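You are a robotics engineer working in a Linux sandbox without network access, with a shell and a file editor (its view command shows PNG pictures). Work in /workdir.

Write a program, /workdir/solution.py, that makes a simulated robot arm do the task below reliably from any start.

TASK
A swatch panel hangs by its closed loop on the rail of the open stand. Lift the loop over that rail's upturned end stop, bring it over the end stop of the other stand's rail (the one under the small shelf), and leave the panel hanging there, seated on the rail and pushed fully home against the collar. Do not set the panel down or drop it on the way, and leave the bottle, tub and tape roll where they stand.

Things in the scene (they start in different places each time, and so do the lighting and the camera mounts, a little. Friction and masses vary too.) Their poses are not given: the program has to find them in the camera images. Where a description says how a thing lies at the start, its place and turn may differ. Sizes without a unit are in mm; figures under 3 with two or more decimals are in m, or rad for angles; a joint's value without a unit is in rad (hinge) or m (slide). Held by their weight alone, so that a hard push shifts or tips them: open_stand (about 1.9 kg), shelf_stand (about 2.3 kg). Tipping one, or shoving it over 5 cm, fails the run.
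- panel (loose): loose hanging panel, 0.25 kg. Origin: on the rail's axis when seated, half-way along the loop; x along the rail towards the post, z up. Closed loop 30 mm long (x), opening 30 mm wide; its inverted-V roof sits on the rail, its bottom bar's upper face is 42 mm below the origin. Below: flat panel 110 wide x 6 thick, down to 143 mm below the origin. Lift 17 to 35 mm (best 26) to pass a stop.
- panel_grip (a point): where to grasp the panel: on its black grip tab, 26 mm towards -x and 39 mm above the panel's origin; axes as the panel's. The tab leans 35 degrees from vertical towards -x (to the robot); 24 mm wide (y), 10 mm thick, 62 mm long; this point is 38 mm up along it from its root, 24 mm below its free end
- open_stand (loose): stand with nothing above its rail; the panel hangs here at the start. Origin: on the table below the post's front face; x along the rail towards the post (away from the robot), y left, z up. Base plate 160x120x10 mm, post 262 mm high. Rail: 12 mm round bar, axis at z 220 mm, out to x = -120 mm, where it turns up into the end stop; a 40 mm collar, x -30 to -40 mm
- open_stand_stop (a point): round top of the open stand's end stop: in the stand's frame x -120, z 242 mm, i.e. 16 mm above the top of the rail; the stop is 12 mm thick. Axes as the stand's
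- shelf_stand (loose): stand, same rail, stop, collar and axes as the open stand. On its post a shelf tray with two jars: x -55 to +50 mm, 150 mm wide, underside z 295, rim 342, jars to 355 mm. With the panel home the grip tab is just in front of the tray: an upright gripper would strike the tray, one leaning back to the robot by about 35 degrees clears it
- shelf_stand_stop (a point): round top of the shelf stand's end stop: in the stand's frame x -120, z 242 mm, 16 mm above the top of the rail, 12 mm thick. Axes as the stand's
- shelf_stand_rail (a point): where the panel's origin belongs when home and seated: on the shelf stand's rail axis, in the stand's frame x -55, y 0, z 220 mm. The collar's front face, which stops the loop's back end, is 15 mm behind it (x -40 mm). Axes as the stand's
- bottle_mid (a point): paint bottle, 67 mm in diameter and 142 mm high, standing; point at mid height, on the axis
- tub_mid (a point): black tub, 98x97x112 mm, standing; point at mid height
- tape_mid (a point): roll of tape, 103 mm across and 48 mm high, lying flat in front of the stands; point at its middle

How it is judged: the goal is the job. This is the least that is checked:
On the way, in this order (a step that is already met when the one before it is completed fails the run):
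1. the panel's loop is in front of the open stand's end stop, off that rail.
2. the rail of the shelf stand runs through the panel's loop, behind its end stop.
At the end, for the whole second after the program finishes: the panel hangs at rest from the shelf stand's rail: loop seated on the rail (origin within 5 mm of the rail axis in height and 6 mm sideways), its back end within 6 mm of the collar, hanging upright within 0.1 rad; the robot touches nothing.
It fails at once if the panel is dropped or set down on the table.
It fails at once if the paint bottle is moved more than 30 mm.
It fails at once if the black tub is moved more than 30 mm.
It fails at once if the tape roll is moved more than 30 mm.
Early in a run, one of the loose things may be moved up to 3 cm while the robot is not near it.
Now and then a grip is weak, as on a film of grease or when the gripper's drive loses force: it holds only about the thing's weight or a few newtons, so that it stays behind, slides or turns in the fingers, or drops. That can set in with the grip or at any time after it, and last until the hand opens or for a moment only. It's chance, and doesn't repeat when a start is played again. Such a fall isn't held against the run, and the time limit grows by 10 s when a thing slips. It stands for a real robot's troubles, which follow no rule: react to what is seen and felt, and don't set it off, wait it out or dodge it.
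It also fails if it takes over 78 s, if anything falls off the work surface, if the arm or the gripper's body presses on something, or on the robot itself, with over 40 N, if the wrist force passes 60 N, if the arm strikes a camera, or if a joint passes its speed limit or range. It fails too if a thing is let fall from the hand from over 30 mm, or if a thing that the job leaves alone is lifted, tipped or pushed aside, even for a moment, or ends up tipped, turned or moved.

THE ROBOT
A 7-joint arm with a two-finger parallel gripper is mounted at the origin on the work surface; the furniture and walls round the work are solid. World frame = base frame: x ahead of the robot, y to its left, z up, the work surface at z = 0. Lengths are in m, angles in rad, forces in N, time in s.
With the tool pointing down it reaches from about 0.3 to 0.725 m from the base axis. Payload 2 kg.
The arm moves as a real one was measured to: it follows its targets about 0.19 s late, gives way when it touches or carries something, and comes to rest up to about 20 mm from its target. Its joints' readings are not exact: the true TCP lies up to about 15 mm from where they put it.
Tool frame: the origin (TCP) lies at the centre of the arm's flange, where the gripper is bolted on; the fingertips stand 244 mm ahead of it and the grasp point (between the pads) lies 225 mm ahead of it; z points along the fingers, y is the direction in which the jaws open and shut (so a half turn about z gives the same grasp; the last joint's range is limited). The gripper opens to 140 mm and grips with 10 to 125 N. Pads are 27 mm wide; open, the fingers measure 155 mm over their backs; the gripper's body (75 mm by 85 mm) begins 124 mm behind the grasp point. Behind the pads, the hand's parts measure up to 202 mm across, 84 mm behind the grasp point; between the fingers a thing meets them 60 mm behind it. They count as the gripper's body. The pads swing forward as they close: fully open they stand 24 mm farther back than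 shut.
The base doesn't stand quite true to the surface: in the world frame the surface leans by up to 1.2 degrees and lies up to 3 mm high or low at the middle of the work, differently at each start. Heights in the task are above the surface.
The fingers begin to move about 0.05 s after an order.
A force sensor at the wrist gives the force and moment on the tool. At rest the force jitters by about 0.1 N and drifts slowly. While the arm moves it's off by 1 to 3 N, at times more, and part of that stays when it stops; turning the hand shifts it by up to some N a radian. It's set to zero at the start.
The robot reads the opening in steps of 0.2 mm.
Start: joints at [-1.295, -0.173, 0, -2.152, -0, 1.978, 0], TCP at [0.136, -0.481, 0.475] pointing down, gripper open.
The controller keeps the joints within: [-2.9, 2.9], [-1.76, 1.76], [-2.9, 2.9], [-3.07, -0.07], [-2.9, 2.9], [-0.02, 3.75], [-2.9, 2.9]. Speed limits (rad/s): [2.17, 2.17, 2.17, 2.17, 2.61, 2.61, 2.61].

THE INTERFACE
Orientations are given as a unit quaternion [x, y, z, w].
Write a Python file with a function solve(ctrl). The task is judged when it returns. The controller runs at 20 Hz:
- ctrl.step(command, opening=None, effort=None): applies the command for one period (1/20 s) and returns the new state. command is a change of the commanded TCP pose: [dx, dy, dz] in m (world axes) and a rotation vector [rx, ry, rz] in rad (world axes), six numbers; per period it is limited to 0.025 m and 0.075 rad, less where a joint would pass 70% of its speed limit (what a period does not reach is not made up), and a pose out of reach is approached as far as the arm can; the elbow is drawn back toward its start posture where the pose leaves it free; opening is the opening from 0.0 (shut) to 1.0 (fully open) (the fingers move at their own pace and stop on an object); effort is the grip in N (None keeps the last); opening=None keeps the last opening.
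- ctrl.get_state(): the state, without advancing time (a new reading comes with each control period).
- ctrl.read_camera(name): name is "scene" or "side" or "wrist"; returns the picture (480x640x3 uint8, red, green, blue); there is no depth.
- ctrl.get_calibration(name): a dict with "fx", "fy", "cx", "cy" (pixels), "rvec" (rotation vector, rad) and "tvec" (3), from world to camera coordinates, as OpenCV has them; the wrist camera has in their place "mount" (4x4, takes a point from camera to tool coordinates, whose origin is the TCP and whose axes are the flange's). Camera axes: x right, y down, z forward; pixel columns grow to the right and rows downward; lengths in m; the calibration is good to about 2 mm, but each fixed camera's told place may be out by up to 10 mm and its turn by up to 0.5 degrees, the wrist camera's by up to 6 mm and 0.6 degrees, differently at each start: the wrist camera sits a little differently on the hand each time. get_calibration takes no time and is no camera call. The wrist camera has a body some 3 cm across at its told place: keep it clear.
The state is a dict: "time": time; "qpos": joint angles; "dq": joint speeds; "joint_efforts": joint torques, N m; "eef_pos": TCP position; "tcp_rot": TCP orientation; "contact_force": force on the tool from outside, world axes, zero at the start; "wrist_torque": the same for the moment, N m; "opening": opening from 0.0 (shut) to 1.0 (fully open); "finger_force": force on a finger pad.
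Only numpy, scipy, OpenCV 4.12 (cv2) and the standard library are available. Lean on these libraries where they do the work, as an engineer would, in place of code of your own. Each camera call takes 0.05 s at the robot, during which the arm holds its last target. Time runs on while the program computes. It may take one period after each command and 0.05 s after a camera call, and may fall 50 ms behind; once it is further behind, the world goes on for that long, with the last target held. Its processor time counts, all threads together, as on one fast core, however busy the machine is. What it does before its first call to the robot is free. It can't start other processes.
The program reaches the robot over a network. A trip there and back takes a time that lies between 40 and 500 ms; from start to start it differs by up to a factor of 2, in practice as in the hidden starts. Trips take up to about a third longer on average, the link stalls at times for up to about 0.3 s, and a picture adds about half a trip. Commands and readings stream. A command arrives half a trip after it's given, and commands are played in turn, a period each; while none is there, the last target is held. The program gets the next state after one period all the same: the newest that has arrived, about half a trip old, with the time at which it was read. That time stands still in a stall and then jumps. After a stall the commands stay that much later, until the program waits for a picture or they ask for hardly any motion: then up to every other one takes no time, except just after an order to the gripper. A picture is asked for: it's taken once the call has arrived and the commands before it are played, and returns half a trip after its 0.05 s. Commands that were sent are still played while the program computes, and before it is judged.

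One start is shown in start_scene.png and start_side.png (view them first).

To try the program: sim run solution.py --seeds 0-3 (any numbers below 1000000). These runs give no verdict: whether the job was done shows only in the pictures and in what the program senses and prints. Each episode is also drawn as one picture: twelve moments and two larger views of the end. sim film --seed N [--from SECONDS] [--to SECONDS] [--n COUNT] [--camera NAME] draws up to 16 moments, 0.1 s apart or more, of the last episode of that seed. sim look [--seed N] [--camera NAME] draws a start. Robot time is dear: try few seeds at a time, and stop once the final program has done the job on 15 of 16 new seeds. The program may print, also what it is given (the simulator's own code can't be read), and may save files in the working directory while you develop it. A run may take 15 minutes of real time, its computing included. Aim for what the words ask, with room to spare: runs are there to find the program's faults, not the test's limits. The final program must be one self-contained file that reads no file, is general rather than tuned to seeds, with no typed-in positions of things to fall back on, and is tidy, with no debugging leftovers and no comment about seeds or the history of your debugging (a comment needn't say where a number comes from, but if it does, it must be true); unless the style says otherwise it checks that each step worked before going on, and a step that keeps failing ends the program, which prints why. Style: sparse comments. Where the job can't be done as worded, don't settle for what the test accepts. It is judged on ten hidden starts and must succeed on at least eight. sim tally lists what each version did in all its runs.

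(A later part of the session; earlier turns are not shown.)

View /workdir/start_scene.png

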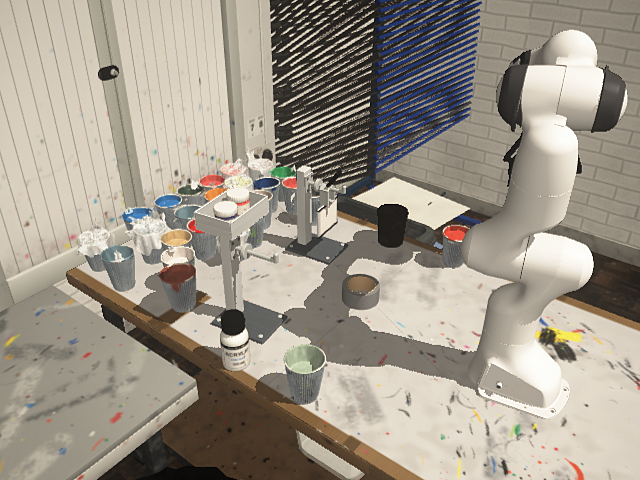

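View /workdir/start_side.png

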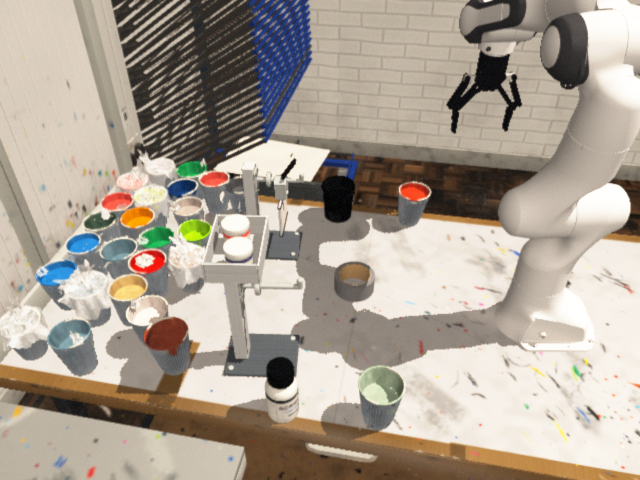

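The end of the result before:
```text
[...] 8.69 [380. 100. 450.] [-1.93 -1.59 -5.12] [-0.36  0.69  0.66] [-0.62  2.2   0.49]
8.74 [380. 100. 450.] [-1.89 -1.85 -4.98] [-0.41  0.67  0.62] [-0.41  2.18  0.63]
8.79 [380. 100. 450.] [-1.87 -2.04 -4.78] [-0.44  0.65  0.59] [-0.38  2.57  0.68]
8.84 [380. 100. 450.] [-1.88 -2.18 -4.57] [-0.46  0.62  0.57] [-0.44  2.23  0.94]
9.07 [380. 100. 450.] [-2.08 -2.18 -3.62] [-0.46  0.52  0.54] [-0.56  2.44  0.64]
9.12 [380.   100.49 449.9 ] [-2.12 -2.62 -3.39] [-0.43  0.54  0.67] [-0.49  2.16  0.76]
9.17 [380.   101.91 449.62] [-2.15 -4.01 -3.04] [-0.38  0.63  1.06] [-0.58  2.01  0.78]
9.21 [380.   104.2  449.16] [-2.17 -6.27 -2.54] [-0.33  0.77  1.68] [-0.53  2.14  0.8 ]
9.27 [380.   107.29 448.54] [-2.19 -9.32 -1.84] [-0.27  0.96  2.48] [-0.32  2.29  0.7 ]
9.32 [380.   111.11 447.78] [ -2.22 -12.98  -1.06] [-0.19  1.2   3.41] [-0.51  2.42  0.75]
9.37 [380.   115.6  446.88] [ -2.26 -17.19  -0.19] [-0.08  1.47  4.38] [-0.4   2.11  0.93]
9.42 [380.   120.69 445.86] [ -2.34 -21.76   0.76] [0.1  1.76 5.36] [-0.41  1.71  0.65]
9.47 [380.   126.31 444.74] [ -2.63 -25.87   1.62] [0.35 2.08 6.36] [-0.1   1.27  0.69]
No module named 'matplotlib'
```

```bash
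cd /workdir; cat > dev/ba0.py <<'E'
import pickle,cv2,numpy as np
from scipy.spatial.transform import Rotation as Rot
np.set_printoptions(precision=1,suppress=True,linewidth=200)
shots,log=pickle.load(open('/workdir/data/survey.pkl','rb'))
W=[s for s in shots if s[0]=='wrist']
org={('a',0):(2,240,10),('a',1):(3,240,10),('a',2):(4,270,10),('b',0):(6,300,110),('b',1):(7,310,130),('b',2):(6,50,110)}
def ray(k,X,Y):
    i,x0,y0=org[(k,int(X//600))]; X%=600
    u=639-(x0+(X+.5)/3-.5); v=479-(y0+(Y+.5)/3-.5)
    _,im,c,s=W[i]; T=np.eye(4); T[:3,:3]=Rot.from_quat(s['tcp_rot']).as_matrix(); T[:3,3]=s['eef_pos']; T=T@c['mount']
    d=T[:3,:3]@[(u-c['cx'])/c['fx'],(v-c['cy'])/c['fy'],1]
    return T[:3,3],d/np.linalg.norm(d)
def onz(k,X,Y,z):
    o,d=ray(k,X,Y); return (o+d*(z-o[2])/d[2])*1000
def tri(*a):
    A=0;b=0
    for x in a:
        o,d=ray(*x); M=np.eye(3)-np.outer(d,d); A=A+M; b=b+M@o
    return np.linalg.solve(A,b)*1000
for n,p in dict(bl=(769,685),br=(979,693),fl=(737,923),fr=(992,934),pl=(826,744),pr=(922,748),cbl=(740,672),cbr=(1011,683),cfl=(695,958),cfr=(1033,968)).items(): print(n,onz('a',*p,.01))
P={}
P['stripTL']=tri(('a',113,528),('a',1551,519),('b',88,558),('b',681,583))
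P['stripTR']=tri(('a',489,491),('b',515,513),('b',1135,653))
P['stripTLb']=tri(('a',114,543),('b',90,574),('b',680,597))
P['botL']=tri(('a',135,772),('a',1538,758),('b',94,909),('b',666,861))
P['botR']=tri(('a',461,735),('a',1697,659),('b',494,843),('b',1069,947))
P['botLt']=tri(('a',135,759),('b',93,894),('b',666,847))
P['swTL']=tri(('a',146,556),('b',125,592),('b',708,620))
P['swTR']=tri(('a',459,522),('b',484,553),('b',1089,682))
P['swBL']=tri(('a',161,745),('b',131,872),('b',693,838))
P['loopBL']=tri(('a',235,531),('b',247,553),('b',810,617))
P['loopBR']=tri(('a',386,515),('b',416,534),('b',993,648))
P['tabTL']=tri(('a',283,148),('b',342,59),('b',891,224))
P['tabTR']=tri(('a',392,146),('b',458,60),('b',1018,234))
P['screwTL']=tri(('a',212,160),('a',1442,245),('b',149,209))
P['screwTR']=tri(('a',1483,238),('b',228,204))
P['screwBL']=tri(('a',1438,350),('b',150,337))
P['stop']=tri(('a',326,306),('a',1742,283),('b',366,251),('b',933,396))
P['shL']=tri(('a',228,373),('b',247,345),('b',826,450))
P['shR']=tri(('a',396,350),('b',422,326),('b',1026,470))
P['postTL']=tri(('a',186,76),('a',1405,180),('b',118,135),('b',888,150))
o=(P['stripTL']+P['stripTR'])/2; y=P['stripTL']-P['stripTR']; y[2]=0; y/=np.linalg.norm(y); R=np.array([np.cross(y,[0,0,1]),y,[0,0,1]])
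print(o,y*100)
o[2]=220
for k,v in P.items(): print(k,R@(v-o))
E
python3 dev/ba0.py
```

```text
bl [761.9 152.5  10. ]
br [758.1  58.6  10. ]
fl [625.3 157.5  10. ]
fr [621.6  63.9  10. ]
pl [723.3 126.3  10. ]
pr [721.5  85.5  10. ]
cbl [770.8 166.1  10. ]
cbr [765.3  43.7  10. ]
cfl [609.  171.5  10. ]
cfr [606.4  50.5  10. ]
[633.6 -69.  177.4] [-13.9  99.    0. ]
stripTL [  0.   55.4 -41.8]
stripTR [  0.  -55.4 -43.4]
stripTLb [ -2.2  55.5 -46.5]
botL [  -3.9   55.8 -134. ]
botR [  -6.2  -53.6 -133. ]
botLt [  -0.9   55.9 -133.3]
swTL [ -3.5  47.3 -51.3]
swTR [ -1.7 -46.4 -52.4]
swBL [  -4.1   47.3 -125.6]
loopBL [-11.   21.2 -40.9]
loopBR [-10.4 -22.  -41.3]
tabTL [-34.2  12.3  68.8]
tabTR [-35.2 -11.3  68.5]
screwTL [88.2 13.  31. ]
screwTR [82.4 -5.1 32.3]
screwBL [82.4 18.9 -5. ]
stop [-26.7   0.7  31.1]
shL [-13.2  22.1   8. ]
shR [-10.4 -21.8   8.6]
postTL [99.9 18.6 49.2]
```

```bash
cd /workdir; cat > dev/probe2.py <<'E'
import numpy as np, cv2, pickle, time
from scipy.spatial.transform import Rotation as Rot
def hand(yaw,lean):
    return Rot.from_euler('z',yaw)*Rot.from_euler('y',-np.radians(lean))*Rot.from_euler('x',np.pi)
def solve(ctrl):
    s=ctrl.get_state(); log=[]; shots=[]
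    cur=[s['eef_pos'].copy(),Rot.from_quat(s['tcp_rot'])]
    def step(p,R,**k):
        s=ctrl.step(np.r_[p-cur[0],(R*cur[1].inv()).as_rotvec()],**k); cur[:]=[p,R]
        log.append((p,R.as_quat(),s))
    def move(p,R,v=.3,w=.7):
        p0,R0=cur; rv=(R*R0.inv()).as_rotvec(); p=np.array(p)
        n=int(max(np.linalg.norm(p-p0)/v,np.linalg.norm(rv)/w,.4)*20*1.5)
        for i in range(1,n+1):
            u=i/n; u=u*u*(3-2*u); step(p0+u*(p-p0),Rot.from_rotvec(u*rv)*R0)
        for i in range(10): step(p,R)
    def shot(names=('wrist',)):
        for n in names:
            t=ctrl.get_state()['time']
            im=ctrl.read_camera(n)
            shots.append((n,im,ctrl.get_calibration(n),ctrl.get_state()))
        s=ctrl.get_state()
        print(round(s['time']-t,2),round(s['time'],2),np.round(s['eef_pos']-cur[0],4),np.round(np.degrees((Rot.from_quat(s['tcp_rot'])*cur[1].inv()).as_rotvec()),2),np.round(s['qpos'],2),np.round(s['contact_force'],2))
    shot(('scene','side','wrist'))
    move((.31,0,.53),hand(0,42)); shot()
    pickle.dump((shots,log),open('data/ov_%d.pkl'%int(time.time()*1000),'wb'))
E
sim run dev/probe2.py --seeds 0,2-12 | grep -v -e peaks -e drawn -e printed; python3 - <<'E'
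import pickle,cv2,numpy as np,glob
ims=[pickle.load(open(f,'rb'))[0][-1][1][::-1,::-1,::-1] for f in sorted(glob.glob('/workdir/data/ov_*'))]
cv2.imwrite('/workdir/pics/t.png',np.vstack([np.hstack(ims[i:i+3]) for i in (0,3,6,9)]))
E
```

View /workdir/pics/t.png

```text
seed 0: ran (5.45 s)
    0.14 0.36 [-0. -0.  0.] [-0. -0. -0.] [-1.3  -0.17 -0.   -2.15  0.    1.98  0.  ] [ 0.01 -0.36  0.05]
    0.18 4.13 [-0.0013  0.0001  0.    ] [0.16 0.61 0.17] [-0.27 -1.02  0.26 -2.82  0.44  2.51 -0.32] [-2.22 -1.68 -1.46]
seed 2: ran (5.38 s)
    0.12 0.33 [-0. -0. -0.] [ 0.  0. -0.] [-1.3  -0.17 -0.   -2.15 -0.    1.98  0.  ] [ 0.11  0.09 -0.06]
    0.13 4.06 [-0.0013  0.0001  0.    ] [0.16 0.61 0.18] [-0.27 -1.02  0.26 -2.82  0.44  2.51 -0.32] [-0.09  0.36  0.33]
seed 3: ran (5.46 s)
    0.13 0.38 [-0.  0.  0.] [-0.  0.  0.] [-1.3  -0.17 -0.   -2.15 -0.    1.98  0.  ] [-0.07  0.18  0.08]
    0.16 4.13 [-0.0013  0.0001  0.    ] [0.16 0.61 0.17] [-0.27 -1.02  0.26 -2.82  0.44  2.51 -0.32] [-0.71 -0.09 -0.57]
seed 4: ran (5.52 s)
    0.11 0.33 [-0.  0. -0.] [ 0. -0. -0.] [-1.29 -0.17 -0.   -2.15  0.    1.98 -0.  ] [ 0.07 -0.11  0.14]
    0.26 4.2 [-0.0012 -0.0001  0.0002] [0.14 0.59 0.34] [-0.27 -1.02  0.25 -2.82  0.44  2.51 -0.32] [ 1.08 -0.3   0.21]
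seed 5: ran (5.6 s)
    0.12 0.5 [-0. -0.  0.] [-0.  0. -0.] [-1.3  -0.17 -0.   -2.15 -0.    1.98 -0.  ] [ 0.04  0.06 -0.05]
    0.18 4.28 [-0.0013  0.0001  0.0001] [0.15 0.6  0.18] [-0.27 -1.02  0.26 -2.82  0.44  2.51 -0.32] [-1.62 -1.42 -1.04]
seed 6: ran (5.67 s)
    0.16 0.42 [0. 0. 0.] [-0. -0. -0.] [-1.3  -0.17  0.   -2.15  0.    1.98 -0.  ] [ 0.04  0.01 -0.12]
    0.32 4.34 [-0.0012  0.0002  0.    ] [0.17 0.61 0.16] [-0.27 -1.02  0.26 -2.82  0.44  2.51 -0.32] [-1.22 -0.42 -0.61]
seed 7: ran (5.5 s)
    0.12 0.33 [ 0. -0.  0.] [-0. -0. -0.] [-1.3  -0.17  0.   -2.15  0.    1.98  0.  ] [ 0.07 -0.01 -0.03]
    0.25 4.17 [-0.0013  0.0002  0.    ] [0.17 0.61 0.16] [-0.27 -1.02  0.26 -2.82  0.44  2.51 -0.32] [-1.66  0.27 -0.26]
seed 8: ran (5.62 s)
    0.12 0.34 [-0.  0.  0.] [0. 0. 0.] [-1.3  -0.17 -0.   -2.15  0.    1.98  0.  ] [0.07 0.11 0.13]
    0.36 4.3 [-0.0012 -0.0006  0.0001] [-0.16  0.6   0.65] [-0.27 -1.02  0.26 -2.82  0.45  2.51 -0.33] [1.55 0.42 0.62]
seed 9: ran (5.4 s)
    0.12 0.33 [-0.  0. -0.] [ 0. -0. -0.] [-1.29 -0.17  0.   -2.15 -0.    1.98 -0.  ] [0.03 0.11 0.09]
    0.15 4.08 [-0.0013  0.0002 -0.    ] [0.19 0.62 0.14] [-0.27 -1.02  0.26 -2.82  0.44  2.51 -0.32] [-0.52  1.25 -0.24]
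seed 10: ran (5.53 s)
    0.12 0.34 [-0.  0.  0.] [-0.  0. -0.] [-1.29 -0.17 -0.   -2.15 -0.    1.98  0.  ] [-0.07  0.01  0.18]
    0.26 4.2 [-0.0013  0.0002  0.    ] [0.17 0.61 0.15] [-0.27 -1.02  0.26 -2.82  0.44  2.51 -0.32] [ 0.63 -0.98 -0.17]
seed 11: ran (5.56 s)
    0.12 0.33 [ 0. -0.  0.] [-0. -0. -0.] [-1.29 -0.17 -0.   -2.15  0.    1.98  0.  ] [ 0.01 -0.03  0.03]
    0.52 4.23 [-0.0013  0.0002  0.0001] [0.16 0.6  0.17] [-0.27 -1.02  0.26 -2.82  0.44  2.51 -0.32] [-0.3   0.45  0.39]
seed 12: ran (5.63 s)
    0.16 0.42 [0. 0. 0.] [-0. -0.  0.] [-1.29 -0.17  0.   -2.15  0.    1.98 -0.  ] [ 0.07 -0.13 -0.17]
    0.28 4.29 [-0.0014 -0.0002 -0.0002] [0.04 0.6  0.34] [-0.27 -1.02  0.26 -2.82  0.44  2.51 -0.32] [ 0.04 -0.2  -0.19]
12 run
```

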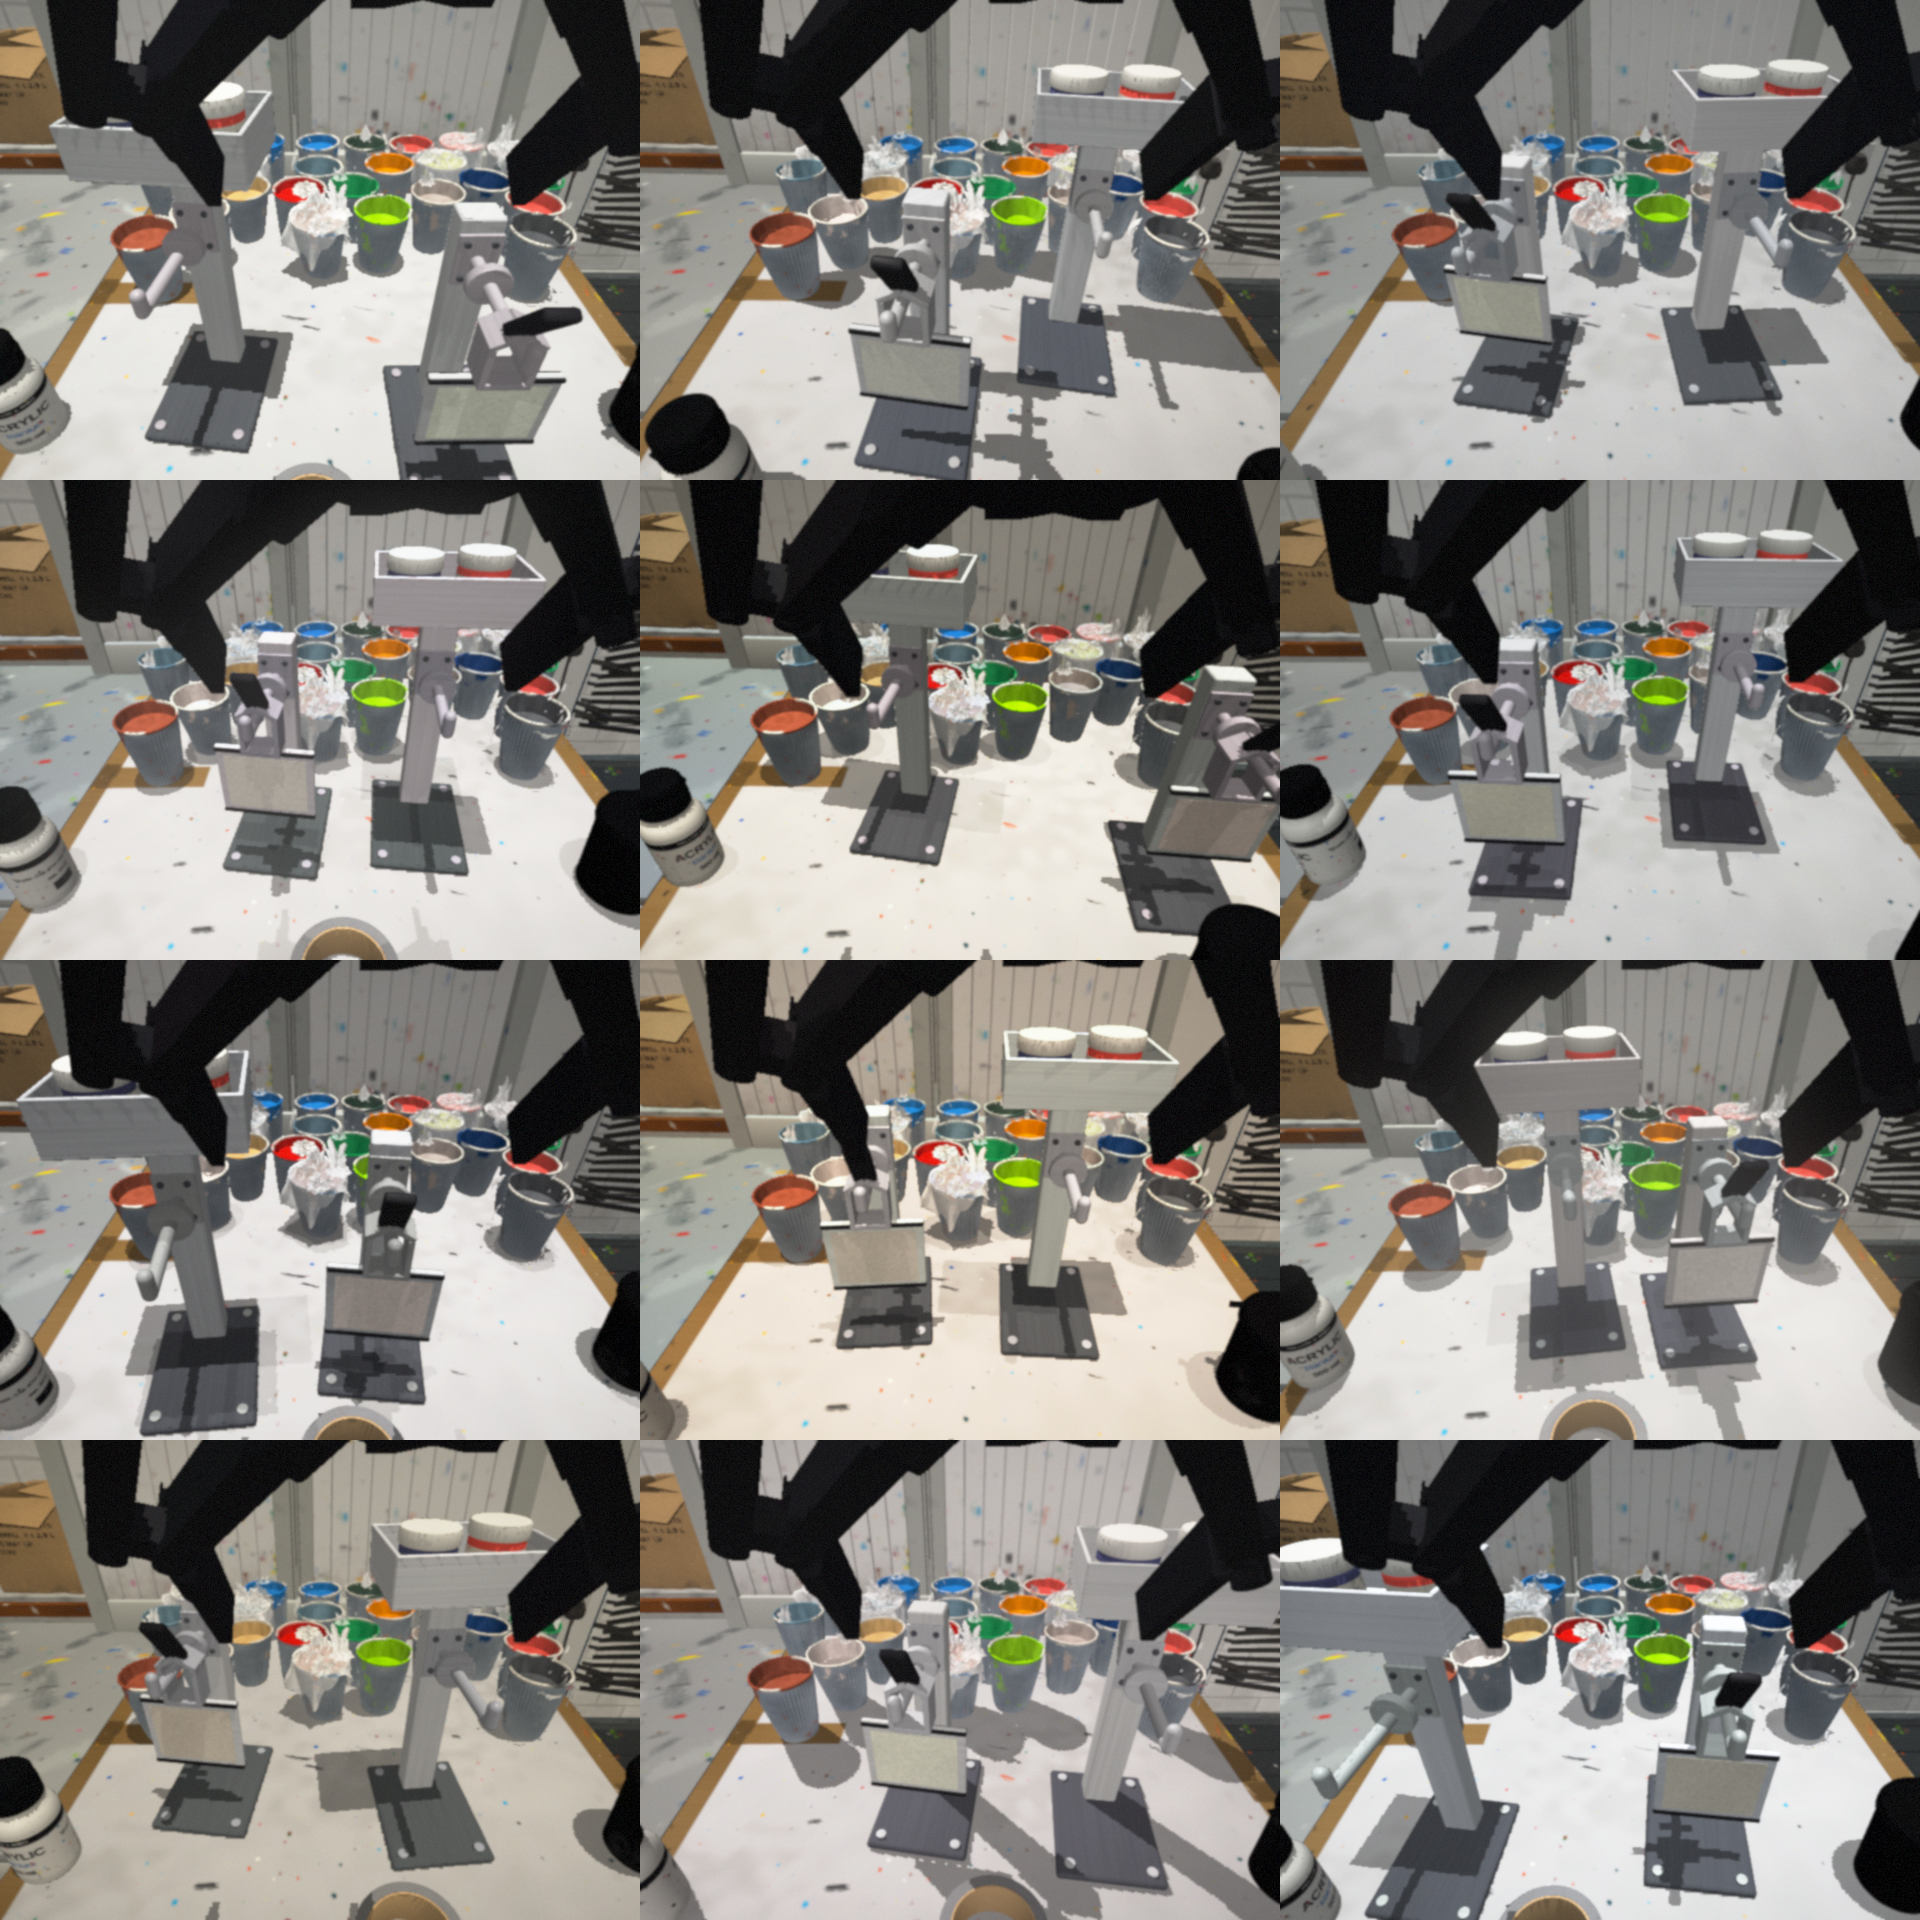

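```bash
cd /workdir; cat > dev/vis.py <<'E'
import cv2
import numpy as np
from scipy.optimize import least_squares
from scipy.spatial.transform import Rotation as Rot

MM = 1e-3
X, Y, Z = np.eye(3)
O = np.zeros(3)


def frame(pos=O, rotvec=O):
    T = np.eye(4)
    T[:3, :3] = cv2.Rodrigues(np.array(rotvec, float))[0]
    T[:3, 3] = pos
    return T


def shift(x=0, y=0, z=0):
    return frame(np.array([x, y, z]) * MM)


def inv(T):
    return np.linalg.inv(T)


def apply(T, pts):
    return pts @ T[:3, :3].T + T[:3, 3]


def rotvec(T):
    return Rot.from_matrix(T[:3, :3]).as_rotvec()


def unit(v):
    return v / (np.linalg.norm(v, axis=-1, keepdims=True) + 1e-12)


class Shape:
    """Edge samples and occluding boxes of a rigid thing, given in mm."""

    def __init__(self):
        self.rows = np.zeros((0, 16))
        self.boxes = []

    def add(self, pts, tangents, front=O, back=O, radius=0, sign=0, owner=-1):
        n = len(pts)
        cols = [np.array(pts) * MM, tangents, front, back, [radius * MM, sign, owner, 0]]
        self.rows = np.vstack([self.rows, np.hstack([np.broadcast_to(c, (n, np.shape(c)[-1])) for c in cols])])

    def box(self, lo, hi, pose=np.eye(4)):
        self.boxes.append((pose, np.array(lo) * MM, np.array(hi) * MM))
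        return len(self.boxes) - 1

    def line(self, a, b, front, out, pitch=6, **kw):
        a, b = np.array(a, float), np.array(b, float)
        n = max(2, round(np.linalg.norm(b - a) / pitch))
        self.add(np.linspace(a, b, n), np.cross(front, out), front, **kw)

    def ridge(self, a, b, n1, n2, **kw):
        self.line(a, b, n1, n2, back=n2, **kw)
        self.line(a, b, n2, n1, back=n1, **kw)

    def disc(self, centre, front, r, n=8, **kw):
        t = np.arange(n)[:, None] * 2 * np.pi / n
        out = np.cos(t) * Y + np.sin(t) * np.cross(front, Y)
        self.add(np.array(centre) + r * out, np.cross(front, out), front, **kw)

    def bar(self, a, b, r, n, **kw):
        pts = np.linspace(a, b, n)
        for side in (1, -1):
            self.add(pts, side * unit(pts[-1] - pts[0]), radius=r, **kw)

    def visible(self, pose, view, others=()):
        """Points, tangents and contrast signs of the edges that the view should show."""
        eye = apply(inv(pose), view.pose[:3, 3])
        pts, tan, front, back, (radius, sign, owner, _) = *np.split(self.rows[:, :12], 4, 1), self.rows[:, 12:].T
        ray = unit(pts - eye)
        pts = pts + radius[:, None] * unit(np.cross(ray, tan))
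        ok = ((front * ray).sum(1) <= 0) & ((back * ray).sum(1) >= 0) & (np.abs((tan * ray).sum(1)) < 0.97)
        boxes = self.boxes + [(inv(pose) @ T @ B, lo, hi) for shape, T in others for B, lo, hi in shape.boxes]
        for i, (B, lo, hi) in enumerate(boxes):
            Bi = inv(B)
            e = apply(Bi, eye)
            d = apply(Bi, pts) - e + 1e-12
            t0, t1 = (lo - e) / d, (hi - e) / d
            near, far = np.minimum(t0, t1).max(1), np.maximum(t0, t1).min(1)
            ok &= ~((near < far) & (near < 0.99) & (far > 0) & (owner != i))
        self.last_idx = np.nonzero(ok)[0]
        return pts[ok], tan[ok], sign[ok]


SD = dict(x0=-115., post=20., pd=40., pr=2., bx0=-102., bx1=33., by=47., bz=11., br=6., sy=12., sz0=202., sz1=238., sx=-4., sr=3.,
          er=1., stopx=-120., stopz=236., colx=-40., colr=20., trx=-55., try_=75., trz=295., top=262., pw=60., pl=160., ph=10.)


def stand_shape(shelf, d=SD):
    g = type('D', (), d)
    s = Shape()
    x0, x1, r, w = g.x0, g.x0 + g.pl, g.er, g.pw
    plate = s.box((x0, -w, 0), (x1, w, 10))
    for z, up in ((r, -Z), (g.ph - r, Z)):
        kw = dict(sign=1, radius=r, owner=plate, pitch=7)
        s.ridge((x0 + r, -52, z), (x0 + r, 52, z), up, -X, **kw)
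        s.ridge((x1 - r, -52, z), (x1 - r, 52, z), up, X, **kw)
        for k in (1, -1):
            s.ridge((x0 + 8, k * (w - r), z), (x0 + 152, k * (w - r), z), up, k * Y, **kw)
    top = 295 if shelf else 262
    post = s.box((0, -g.post, 10), (g.pd, g.post, top))
    for k in (1, -1):
        for x, n in ((g.pr, -X), (g.pd - g.pr, X)):
            y = k * (g.post - g.pr)
            s.ridge((x, y, 18), (x, y, top - 8), n, k * Y, radius=g.pr, owner=post, pitch=9)
        for x in (g.bx0, g.bx1):
            s.disc((x, k * g.by, g.bz), Z, g.br, sign=-1, owner=plate)
        for z in (g.sz0, g.sz1):
            s.disc((g.sx, k * g.sy, z), -X, g.sr, sign=1, owner=post)
    s.line((0, -14, 10), (0, 14, 10), -X, -Z, sign=-1, owner=plate, pitch=5)
    collar = s.box((-40, -18, 202), (-30, 18, 238))
    s.disc((g.colx, 0, 220), -X, g.colr, n=16, owner=collar)
    rail = s.box((-120, -6, 214), (-40, 6, 226))
    s.bar((-108, 0, 220), (-48, 0, 220), 6, 9, owner=rail)
    stop = s.box((-126, -6, 214), (-114, 6, 242))
    s.bar((g.stopx, 0, 222), (g.stopx, 0, 235), 6, 5, owner=stop)
    s.bar((g.stopx, -.1, g.stopz), (g.stopx, .1, g.stopz), 6, 2, owner=stop)
    s.rows = np.delete(s.rows, [-2, -1], 0)
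    if shelf:
        tray = s.box((-55, -75, 295), (50, 75, 342))
        s.ridge((g.trx, -70, g.trz), (g.trx, 70, g.trz), -X, -Z, owner=tray, pitch=9)
        for k in (1, -1):
            for x, n in ((g.trx, -X), (50, X)):
                s.ridge((x, k * g.try_, 299), (x, k * g.try_, 338), n, k * Y, owner=tray, pitch=7)
    return s


LEAN = np.radians(35)
GRIP = np.array([-26., 0, 39])
PD = dict(w=55., fx=-3.5, t0=-49., t1=-54., b0=-138., b1=-143., sw=47., s0=-58., s1=-134., lw=21., lz=-48., tabl=24., tabw=12., tabt=5., tr=2., iw=15., gx=-26., gz=39., lx=-15.)


def panel_shape(d=PD):
    g = type('D', (), d)
    s = Shape()
    sheet = s.box((-3, -55, -143), (3, 55, -49))
    loop = s.box((-15, -21, -48), (15, 21, 8))
    x = g.fx
    for k in (1, -1):
        s.line((x, k * 25, g.t0), (x, k * 52, g.t0), -X, Z, sign=1, owner=sheet, pitch=4)
        s.line((x, k * 25, g.t1), (x, k * 52, g.t1), -X, -Z, sign=1, owner=sheet, pitch=4)
        for xx, n in ((-3, -X), (3, X)):
            s.ridge((xx, k * g.w, -58), (xx, k * g.w, -134), n, k * Y, owner=sheet, pitch=5)
            s.ridge((xx * 5, k * g.lw, -40), (xx * 5, k * g.lw, -4), n, k * Y, owner=loop, pitch=5)
        s.line((-3, k * g.sw, -63), (-3, k * g.sw, -130), -X, k * Y, owner=sheet, pitch=9)
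        s.line((g.lx, k * g.iw, -38), (g.lx, k * g.iw, -6), -X, -k * Y, owner=loop, pitch=8)
        s.line((g.lx, k * 3, g.lz), (g.lx, k * 18, g.lz), -X, -Z, owner=loop, pitch=6)
    s.line((x, -51, g.b0), (x, 51, g.b0), -X, Z, sign=1, owner=sheet, pitch=5)
    s.line((x, -51, g.b1), (x, 51, g.b1), -X, -Z, sign=1, owner=sheet, pitch=5)
    T = frame(np.array([g.gx, 0, g.gz]) * MM, -LEAN * Y)
    tab = s.box((-5, -12, -38), (5, 12, 24), T)
    n0, r = len(s.rows), g.tr
    kw = dict(sign=1, radius=r, owner=tab, pitch=4)
    for j in (1, -1):
        s.ridge((j * (g.tabt - r), -8, g.tabl - r), (j * (g.tabt - r), 8, g.tabl - r), j * X, Z, **kw)
        for k in (1, -1):
            s.ridge((j * (g.tabt - r), k * (g.tabw - r), -26), (j * (g.tabt - r), k * (g.tabw - r), 20), j * X, k * Y, **kw)
    s.rows[n0:, :12] = (s.rows[n0:, :12].reshape(-1, 3) @ T[:3, :3].T).reshape(-1, 12)
    s.rows[n0:, :3] += T[:3, 3]
    return s


FD = dict(y=70., z=220., x0=-13.5, x1=13.5)


def finger_shape(d=FD):
    g = type('D', (), d)
    s = Shape()
    for k in (1, -1):
        s.line((-10, k * g.y, g.z), (10, k * g.y, g.z), -k * Y, Z, sign=1, pitch=2)
        s.line((g.x0, k * (g.y + 1.5), g.z), (g.x0, k * (g.y + 5.5), g.z), -X, Z, sign=1, pitch=1)
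        s.line((g.x1, k * g.y, g.z - 4), (g.x1, k * g.y, g.z - 40), -k * Y, X, sign=1, pitch=4)
    return s


class View:
    def __init__(self, image, calib, pose, hand=False):
        self.image = image
        self.f, self.c = np.array([calib['fx'], calib['fy']]), np.array([calib['cx'], calib['cy']])
        self.pose = pose
        smooth = cv2.GaussianBlur(image.astype(np.float32), (0, 0), 0.8)
        self.colour = np.sqrt(smooth + 4)
        self.free = np.zeros(image.shape[:2], np.uint8)
        self.free[4:-4, 4:-4] = 1
        self.grad = None
        if hand:
            dark = (cv2.cvtColor(smooth, cv2.COLOR_RGB2GRAY) < 45).astype(np.uint8)
            dark[:250] = 0
            dark = cv2.morphologyEx(dark, cv2.MORPH_OPEN, np.ones((9, 9)))
            _, labels = cv2.connectedComponents(dark)
            own = np.isin(labels, labels[-1][labels[-1] > 0]).astype(np.uint8)
            self.free[cv2.dilate(own, np.ones((9, 9))) > 0] = 0

    def project(self, pts):
        p = apply(inv(self.pose), pts)
        return p[..., :2] / np.maximum(p[..., 2:], 0.01) * self.f + self.c

    def edges(self, pose, pts, tan):
        """Pixels and outward normals of edge samples."""
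        uv = self.project(apply(pose, pts))
        t = unit(self.project(apply(pose, pts + MM * tan)) - uv)
        return uv, np.stack([-t[..., 1], t[..., 0]], -1)

    def sample(self, img, uv, mode=cv2.INTER_LINEAR):
        return cv2.remap(img, uv.astype(np.float32), None, mode)

    def search(self, shape, poses, others=(), blur=1.5, stride=1):
        """Edge evidence (-1 to 1) for each of many poses."""
        grey = cv2.GaussianBlur(self.colour.mean(2), (0, 0), blur)
        g = np.dstack([cv2.Sobel(grey, cv2.CV_32F, 1, 0), cv2.Sobel(grey, cv2.CV_32F, 0, 1)]) * (blur / 8)
        g *= (self.free / np.sqrt((g ** 2).sum(2) + 0.2 ** 2))[..., None]
        pts, tan, sign = (a[::stride] for a in shape.visible(poses[len(poses) // 2], self, others))
        T = (inv(self.pose) @ poses).astype(np.float32)
        R = T[:, :3, :3].transpose(0, 2, 1)
        p, t = pts.astype(np.float32) @ R + T[:, None, :3, 3], tan.astype(np.float32) @ R
        xy = p[..., :2] / p[..., 2:]
        d = t[..., :2] - xy * t[..., 2:]
        e = self.sample(g, xy * self.f.astype(np.float32) + self.c.astype(np.float32))
        norm = np.hypot(d[..., 0], d[..., 1])
        across = (e[..., 1] * d[..., 0] - e[..., 0] * d[..., 1]) / norm
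        along = np.abs(e[..., 0] * d[..., 0] + e[..., 1] * d[..., 1]) / norm
        return (np.where(sign == 0, 0.5 * np.abs(across), sign * across) - 0.5 * along).mean(1)

    def match(self, uv, normal, sign, reach):
        """Offset along each normal to the likeliest image edge; nan where there is none."""
        k = np.arange(-reach - 2, reach + 3)
        line = uv[:, None] + k[:, None] * normal[:, None]
        along = (normal[:, ::-1] * [1, -1])[:, None]
        profile = sum(self.sample(self.colour, line + j * along) for j in (-1, 0, 1)) / 3
        g = (profile[:, 2:] - profile[:, :-2]) / 2
        g = np.where(sign[:, None] == 0, np.sqrt((g ** 2).mean(2)), sign[:, None] * g.mean(2))
        a, b, c = g[:, :-2], g[:, 1:-1], g[:, 2:]
        offset = k[2:-2] + (c - a) / (2 * np.maximum(2 * b - a - c, 1e-6))
        peak = (b >= a) & (b > c) & (b > 0.07) & (self.sample(self.free, line[:, 2:-2], cv2.INTER_NEAREST) > 0)
        merit = np.where(peak, np.minimum(b, 0.5) * np.exp(-np.minimum((offset / reach) ** 2, 9)), 0)
        best = merit.argmax(1)
        return np.where(merit.max(1) > 0, offset[np.arange(len(uv)), best], np.nan)

    def fit(self, shape, pose, sigma, others=(), prior=None, reaches=(6, 4, 2, 2)):
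        """Refine a pose on the image edges; returns it with the share of edges that agree."""
        prior = pose if prior is None else prior
        D = inv(prior) @ pose
        x = np.r_[D[:3, 3], rotvec(D)] / sigma
        def placed(x):
            return prior @ frame(*np.split(x * sigma, 2))
        for reach in reaches:
            pts, tan, sign = shape.visible(placed(x), self, others)
            uv, normal = self.edges(placed(x), pts, tan)
            seen = self.sample(self.free, uv[None], cv2.INTER_NEAREST)[0] > 0
            if seen.sum() < 12:
                return pose, 0.0
            offset = self.match(uv, normal, sign, reach)
            ok = seen & np.isfinite(offset)
            p, n, goal = pts[ok], normal[ok], (uv + offset[:, None] * normal)[ok]
            def miss(x):
                return ((self.project(apply(placed(x), p)) - goal) * n).sum(1)
            def cost(x):
                r = miss(x) / (reach / 4)
                return np.r_[np.sign(r) * np.sqrt(np.log1p(r * r)) * 0.7, x]
            x = least_squares(cost, x, method='lm', max_nfev=60, xtol=1e-3, ftol=1e-3).x
        self.dbg = (shape.last_idx[ok], goal, n, miss(x), uv[seen & ~ok])
        return placed(x), (np.abs(miss(x)) < 1).sum() / seen.sum()


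def grid(pose, *spans):
    """Poses round a given one; each span is (axis 0-5, half range, step)."""
    ticks = [np.arange(-round(r / s), round(r / s) + 1) * s for _, r, s in spans]
    d = np.zeros((np.prod([len(t) for t in ticks]), 6))
    d[:, [a for a, _, _ in spans]] = np.stack(np.meshgrid(*ticks, indexing='ij'), -1).reshape(len(d), -1)
    T = np.tile(np.eye(4), (len(d), 1, 1))
    T[:, :3, :3], T[:, :3, 3] = Rot.from_rotvec(d[:, 3:]).as_matrix(), d[:, :3]
    return pose @ T
E
cat > dev/util.py <<'E'
import pickle,glob,sys,time
sys.path.insert(0,'/workdir/dev')
from vis import *
np.set_printoptions(precision=2,suppress=True,linewidth=200)
def tcp(s):
    T=np.eye(4); T[:3,:3]=Rot.from_quat(s['tcp_rot']).as_matrix(); T[:3,3]=s['eef_pos']; return T
def mkview(sh,hand=True):
    n,im,c,s=sh
    if n=='wrist': return View(im,c,tcp(s)@c['mount'],hand)
    return View(im,c,inv(frame(c['tvec'],c['rvec'])))
def p6(T): return np.r_[T[:3,3]*1000,np.degrees(rotvec(T))]
def draw(v,dbgs,f=3,crop=True):
    im=cv2.resize(v.image[:,:,::-1],None,fx=f,fy=f,interpolation=cv2.INTER_CUBIC); allp=[]
    for idx,goal,n,m,lost in dbgs:
        for g,nn,mm in zip(goal,n,m):
            p=(g+nn*mm+.5)*f-.5; allp.append(p)
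            cv2.circle(im,(int(p[0]*16),int(p[1]*16)),20,(0,255,0) if abs(mm)<.5 else (0,255,255) if abs(mm)<1 else (0,0,255),-1,cv2.LINE_AA,4)
        for p in lost:
            p=(p+.5)*f-.5; cv2.circle(im,(int(p[0]*16),int(p[1]*16)),20,(255,0,255),-1,cv2.LINE_AA,4)
    if crop:
        a=np.array(allp); c=(a.min(0)+a.max(0))/2; w,h=crop if crop is not True else (600,1000)
        x0=int(np.clip(c[0]-w/2,0,640*f-w)); y0=int(np.clip(c[1]-h/2,0,480*f-h)); im=im[y0:y0+h,x0:x0+w]
    return im[::-1,::-1]
E
cat > dev/t1.py <<'E'
from util import *
shots,_=pickle.load(open('data/survey.pkl','rb'))
W=[s for s in shots if s[0]=='wrist']
S=stand_shape(True); Op=stand_shape(False); P=panel_shape()
sg=np.array([.02,.02,.01,.03,.03,.1])
ims=[]
for i in (1,2,3,4,6,7):
    v=mkview(W[i]); d=[]
    t=time.time()
    g=grid(frame([.72,.106,0],[0,0,-.03]),(0,.024,.003),(1,.024,.003),(5,.1,.05)); sc=v.search(S,g); T,q=v.fit(S,g[sc.argmax()],sg); d.append(v.dbg); print('S',p6(T),q,sc.max(),time.time()-t)
    pp=frame([.634,-.069,.22],[0,0,.14])
    g=grid(pp,(0,.024,.003),(1,.024,.003),(5,.1,.05)); sc=v.search(P,g); Tp,q=v.fit(P,g[sc.argmax()],sg); d.append(v.dbg); print('P',p6(Tp),q,sc.max())
    g=grid(pp@shift(90,0,-220),(0,.024,.003),(1,.024,.003),(5,.1,.05)); sc=v.search(Op,g,[(P,Tp)]); T,q=v.fit(Op,g[sc.argmax()],sg,[(P,Tp)]); d.append(v.dbg); print('O',p6(T),q,sc.max(),p6(inv(T)@Tp))
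    ims.append(draw(v,d,crop=(1000,1000)))
cv2.imwrite('pics/t.png',np.vstack([np.hstack(ims[1:3]),np.hstack(ims[3:5])]))
E
python3 dev/t1.py
```

View /workdir/pics/t.png

```text
S [726.09 108.82  -0.    -0.    -0.    -1.72] 0.4797297297297297 0.3607013573770625 0.24733710289001465
P [649.69 -72.85 220.    -0.     0.     8.02] 0.4146341463414634 0.455530188367647
O [747.72 -59.03  -0.    -0.    -0.     8.02] 0.3541666666666667 0.37076217656422217 [-99.   0. 220.  -0.   0.  -0.]
S [720.   106.     0.     0.     0.    -1.72] 0.5182926829268293 0.36769237533570615 0.1669466495513916
P [646.3  -70.3  220.    -0.     0.     8.02] 0.3433734939759036 0.4597723016831659
O [741.78 -59.87   0.    -0.     0.     8.02] 0.4224137931034483 0.4602098663415139 [-96.   3. 220.   0.  -0.  -0.]
S [723.   105.91   0.    -0.    -0.    -1.72] 0.3640552995391705 0.4022573675529865 0.16701388359069824
P [647.14 -76.24 220.    -0.    -0.     8.02] 0.6428571428571429 0.29604819259286697
O [744.75 -59.45   0.     0.    -0.     8.02] 0.45 0.3118093000238878 [-99.  -3. 220.  -0.   0.  -0.]
S [722.82  99.91   0.     0.    -0.    -1.72] 0.35096153846153844 0.3424183639657289 0.12148332595825195
P [648.39 -85.15 220.    -0.     0.     8.02] 0.4551282051282051 0.3868504633703476
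O [746.01 -68.36  -0.    -0.    -0.     8.02] 0.2753623188405797 0.3172384608246744 [-99.  -3. 220.   0.   0.  -0.]
S [723.36 117.9    0.    -0.    -0.    -1.72] 0.4010989010989011 0.2344256551824594 0.14568519592285156
P [645.88 -67.33 220.     0.    -0.     8.02] 0.28484848484848485 0.41751349309845615
O [746.47 -50.12  -0.     0.    -0.     8.02] 0.34375 0.28083090714809694 [-102.   -3.  220.    0.   -0.   -0.]
S [708.1  109.36  -0.    -0.    -0.    -1.72] 0.29515418502202645 0.38729815030115805 0.15873026847839355
P [631.03 -69.42 220.     0.     0.     8.02] 0.6746987951807228 0.5793857201234317
O [732.03 -55.19  -0.     0.    -0.     8.02] 0.4393939393939394 0.2370469310583328 [-102.   -0.  220.    0.    0.    0.]
```

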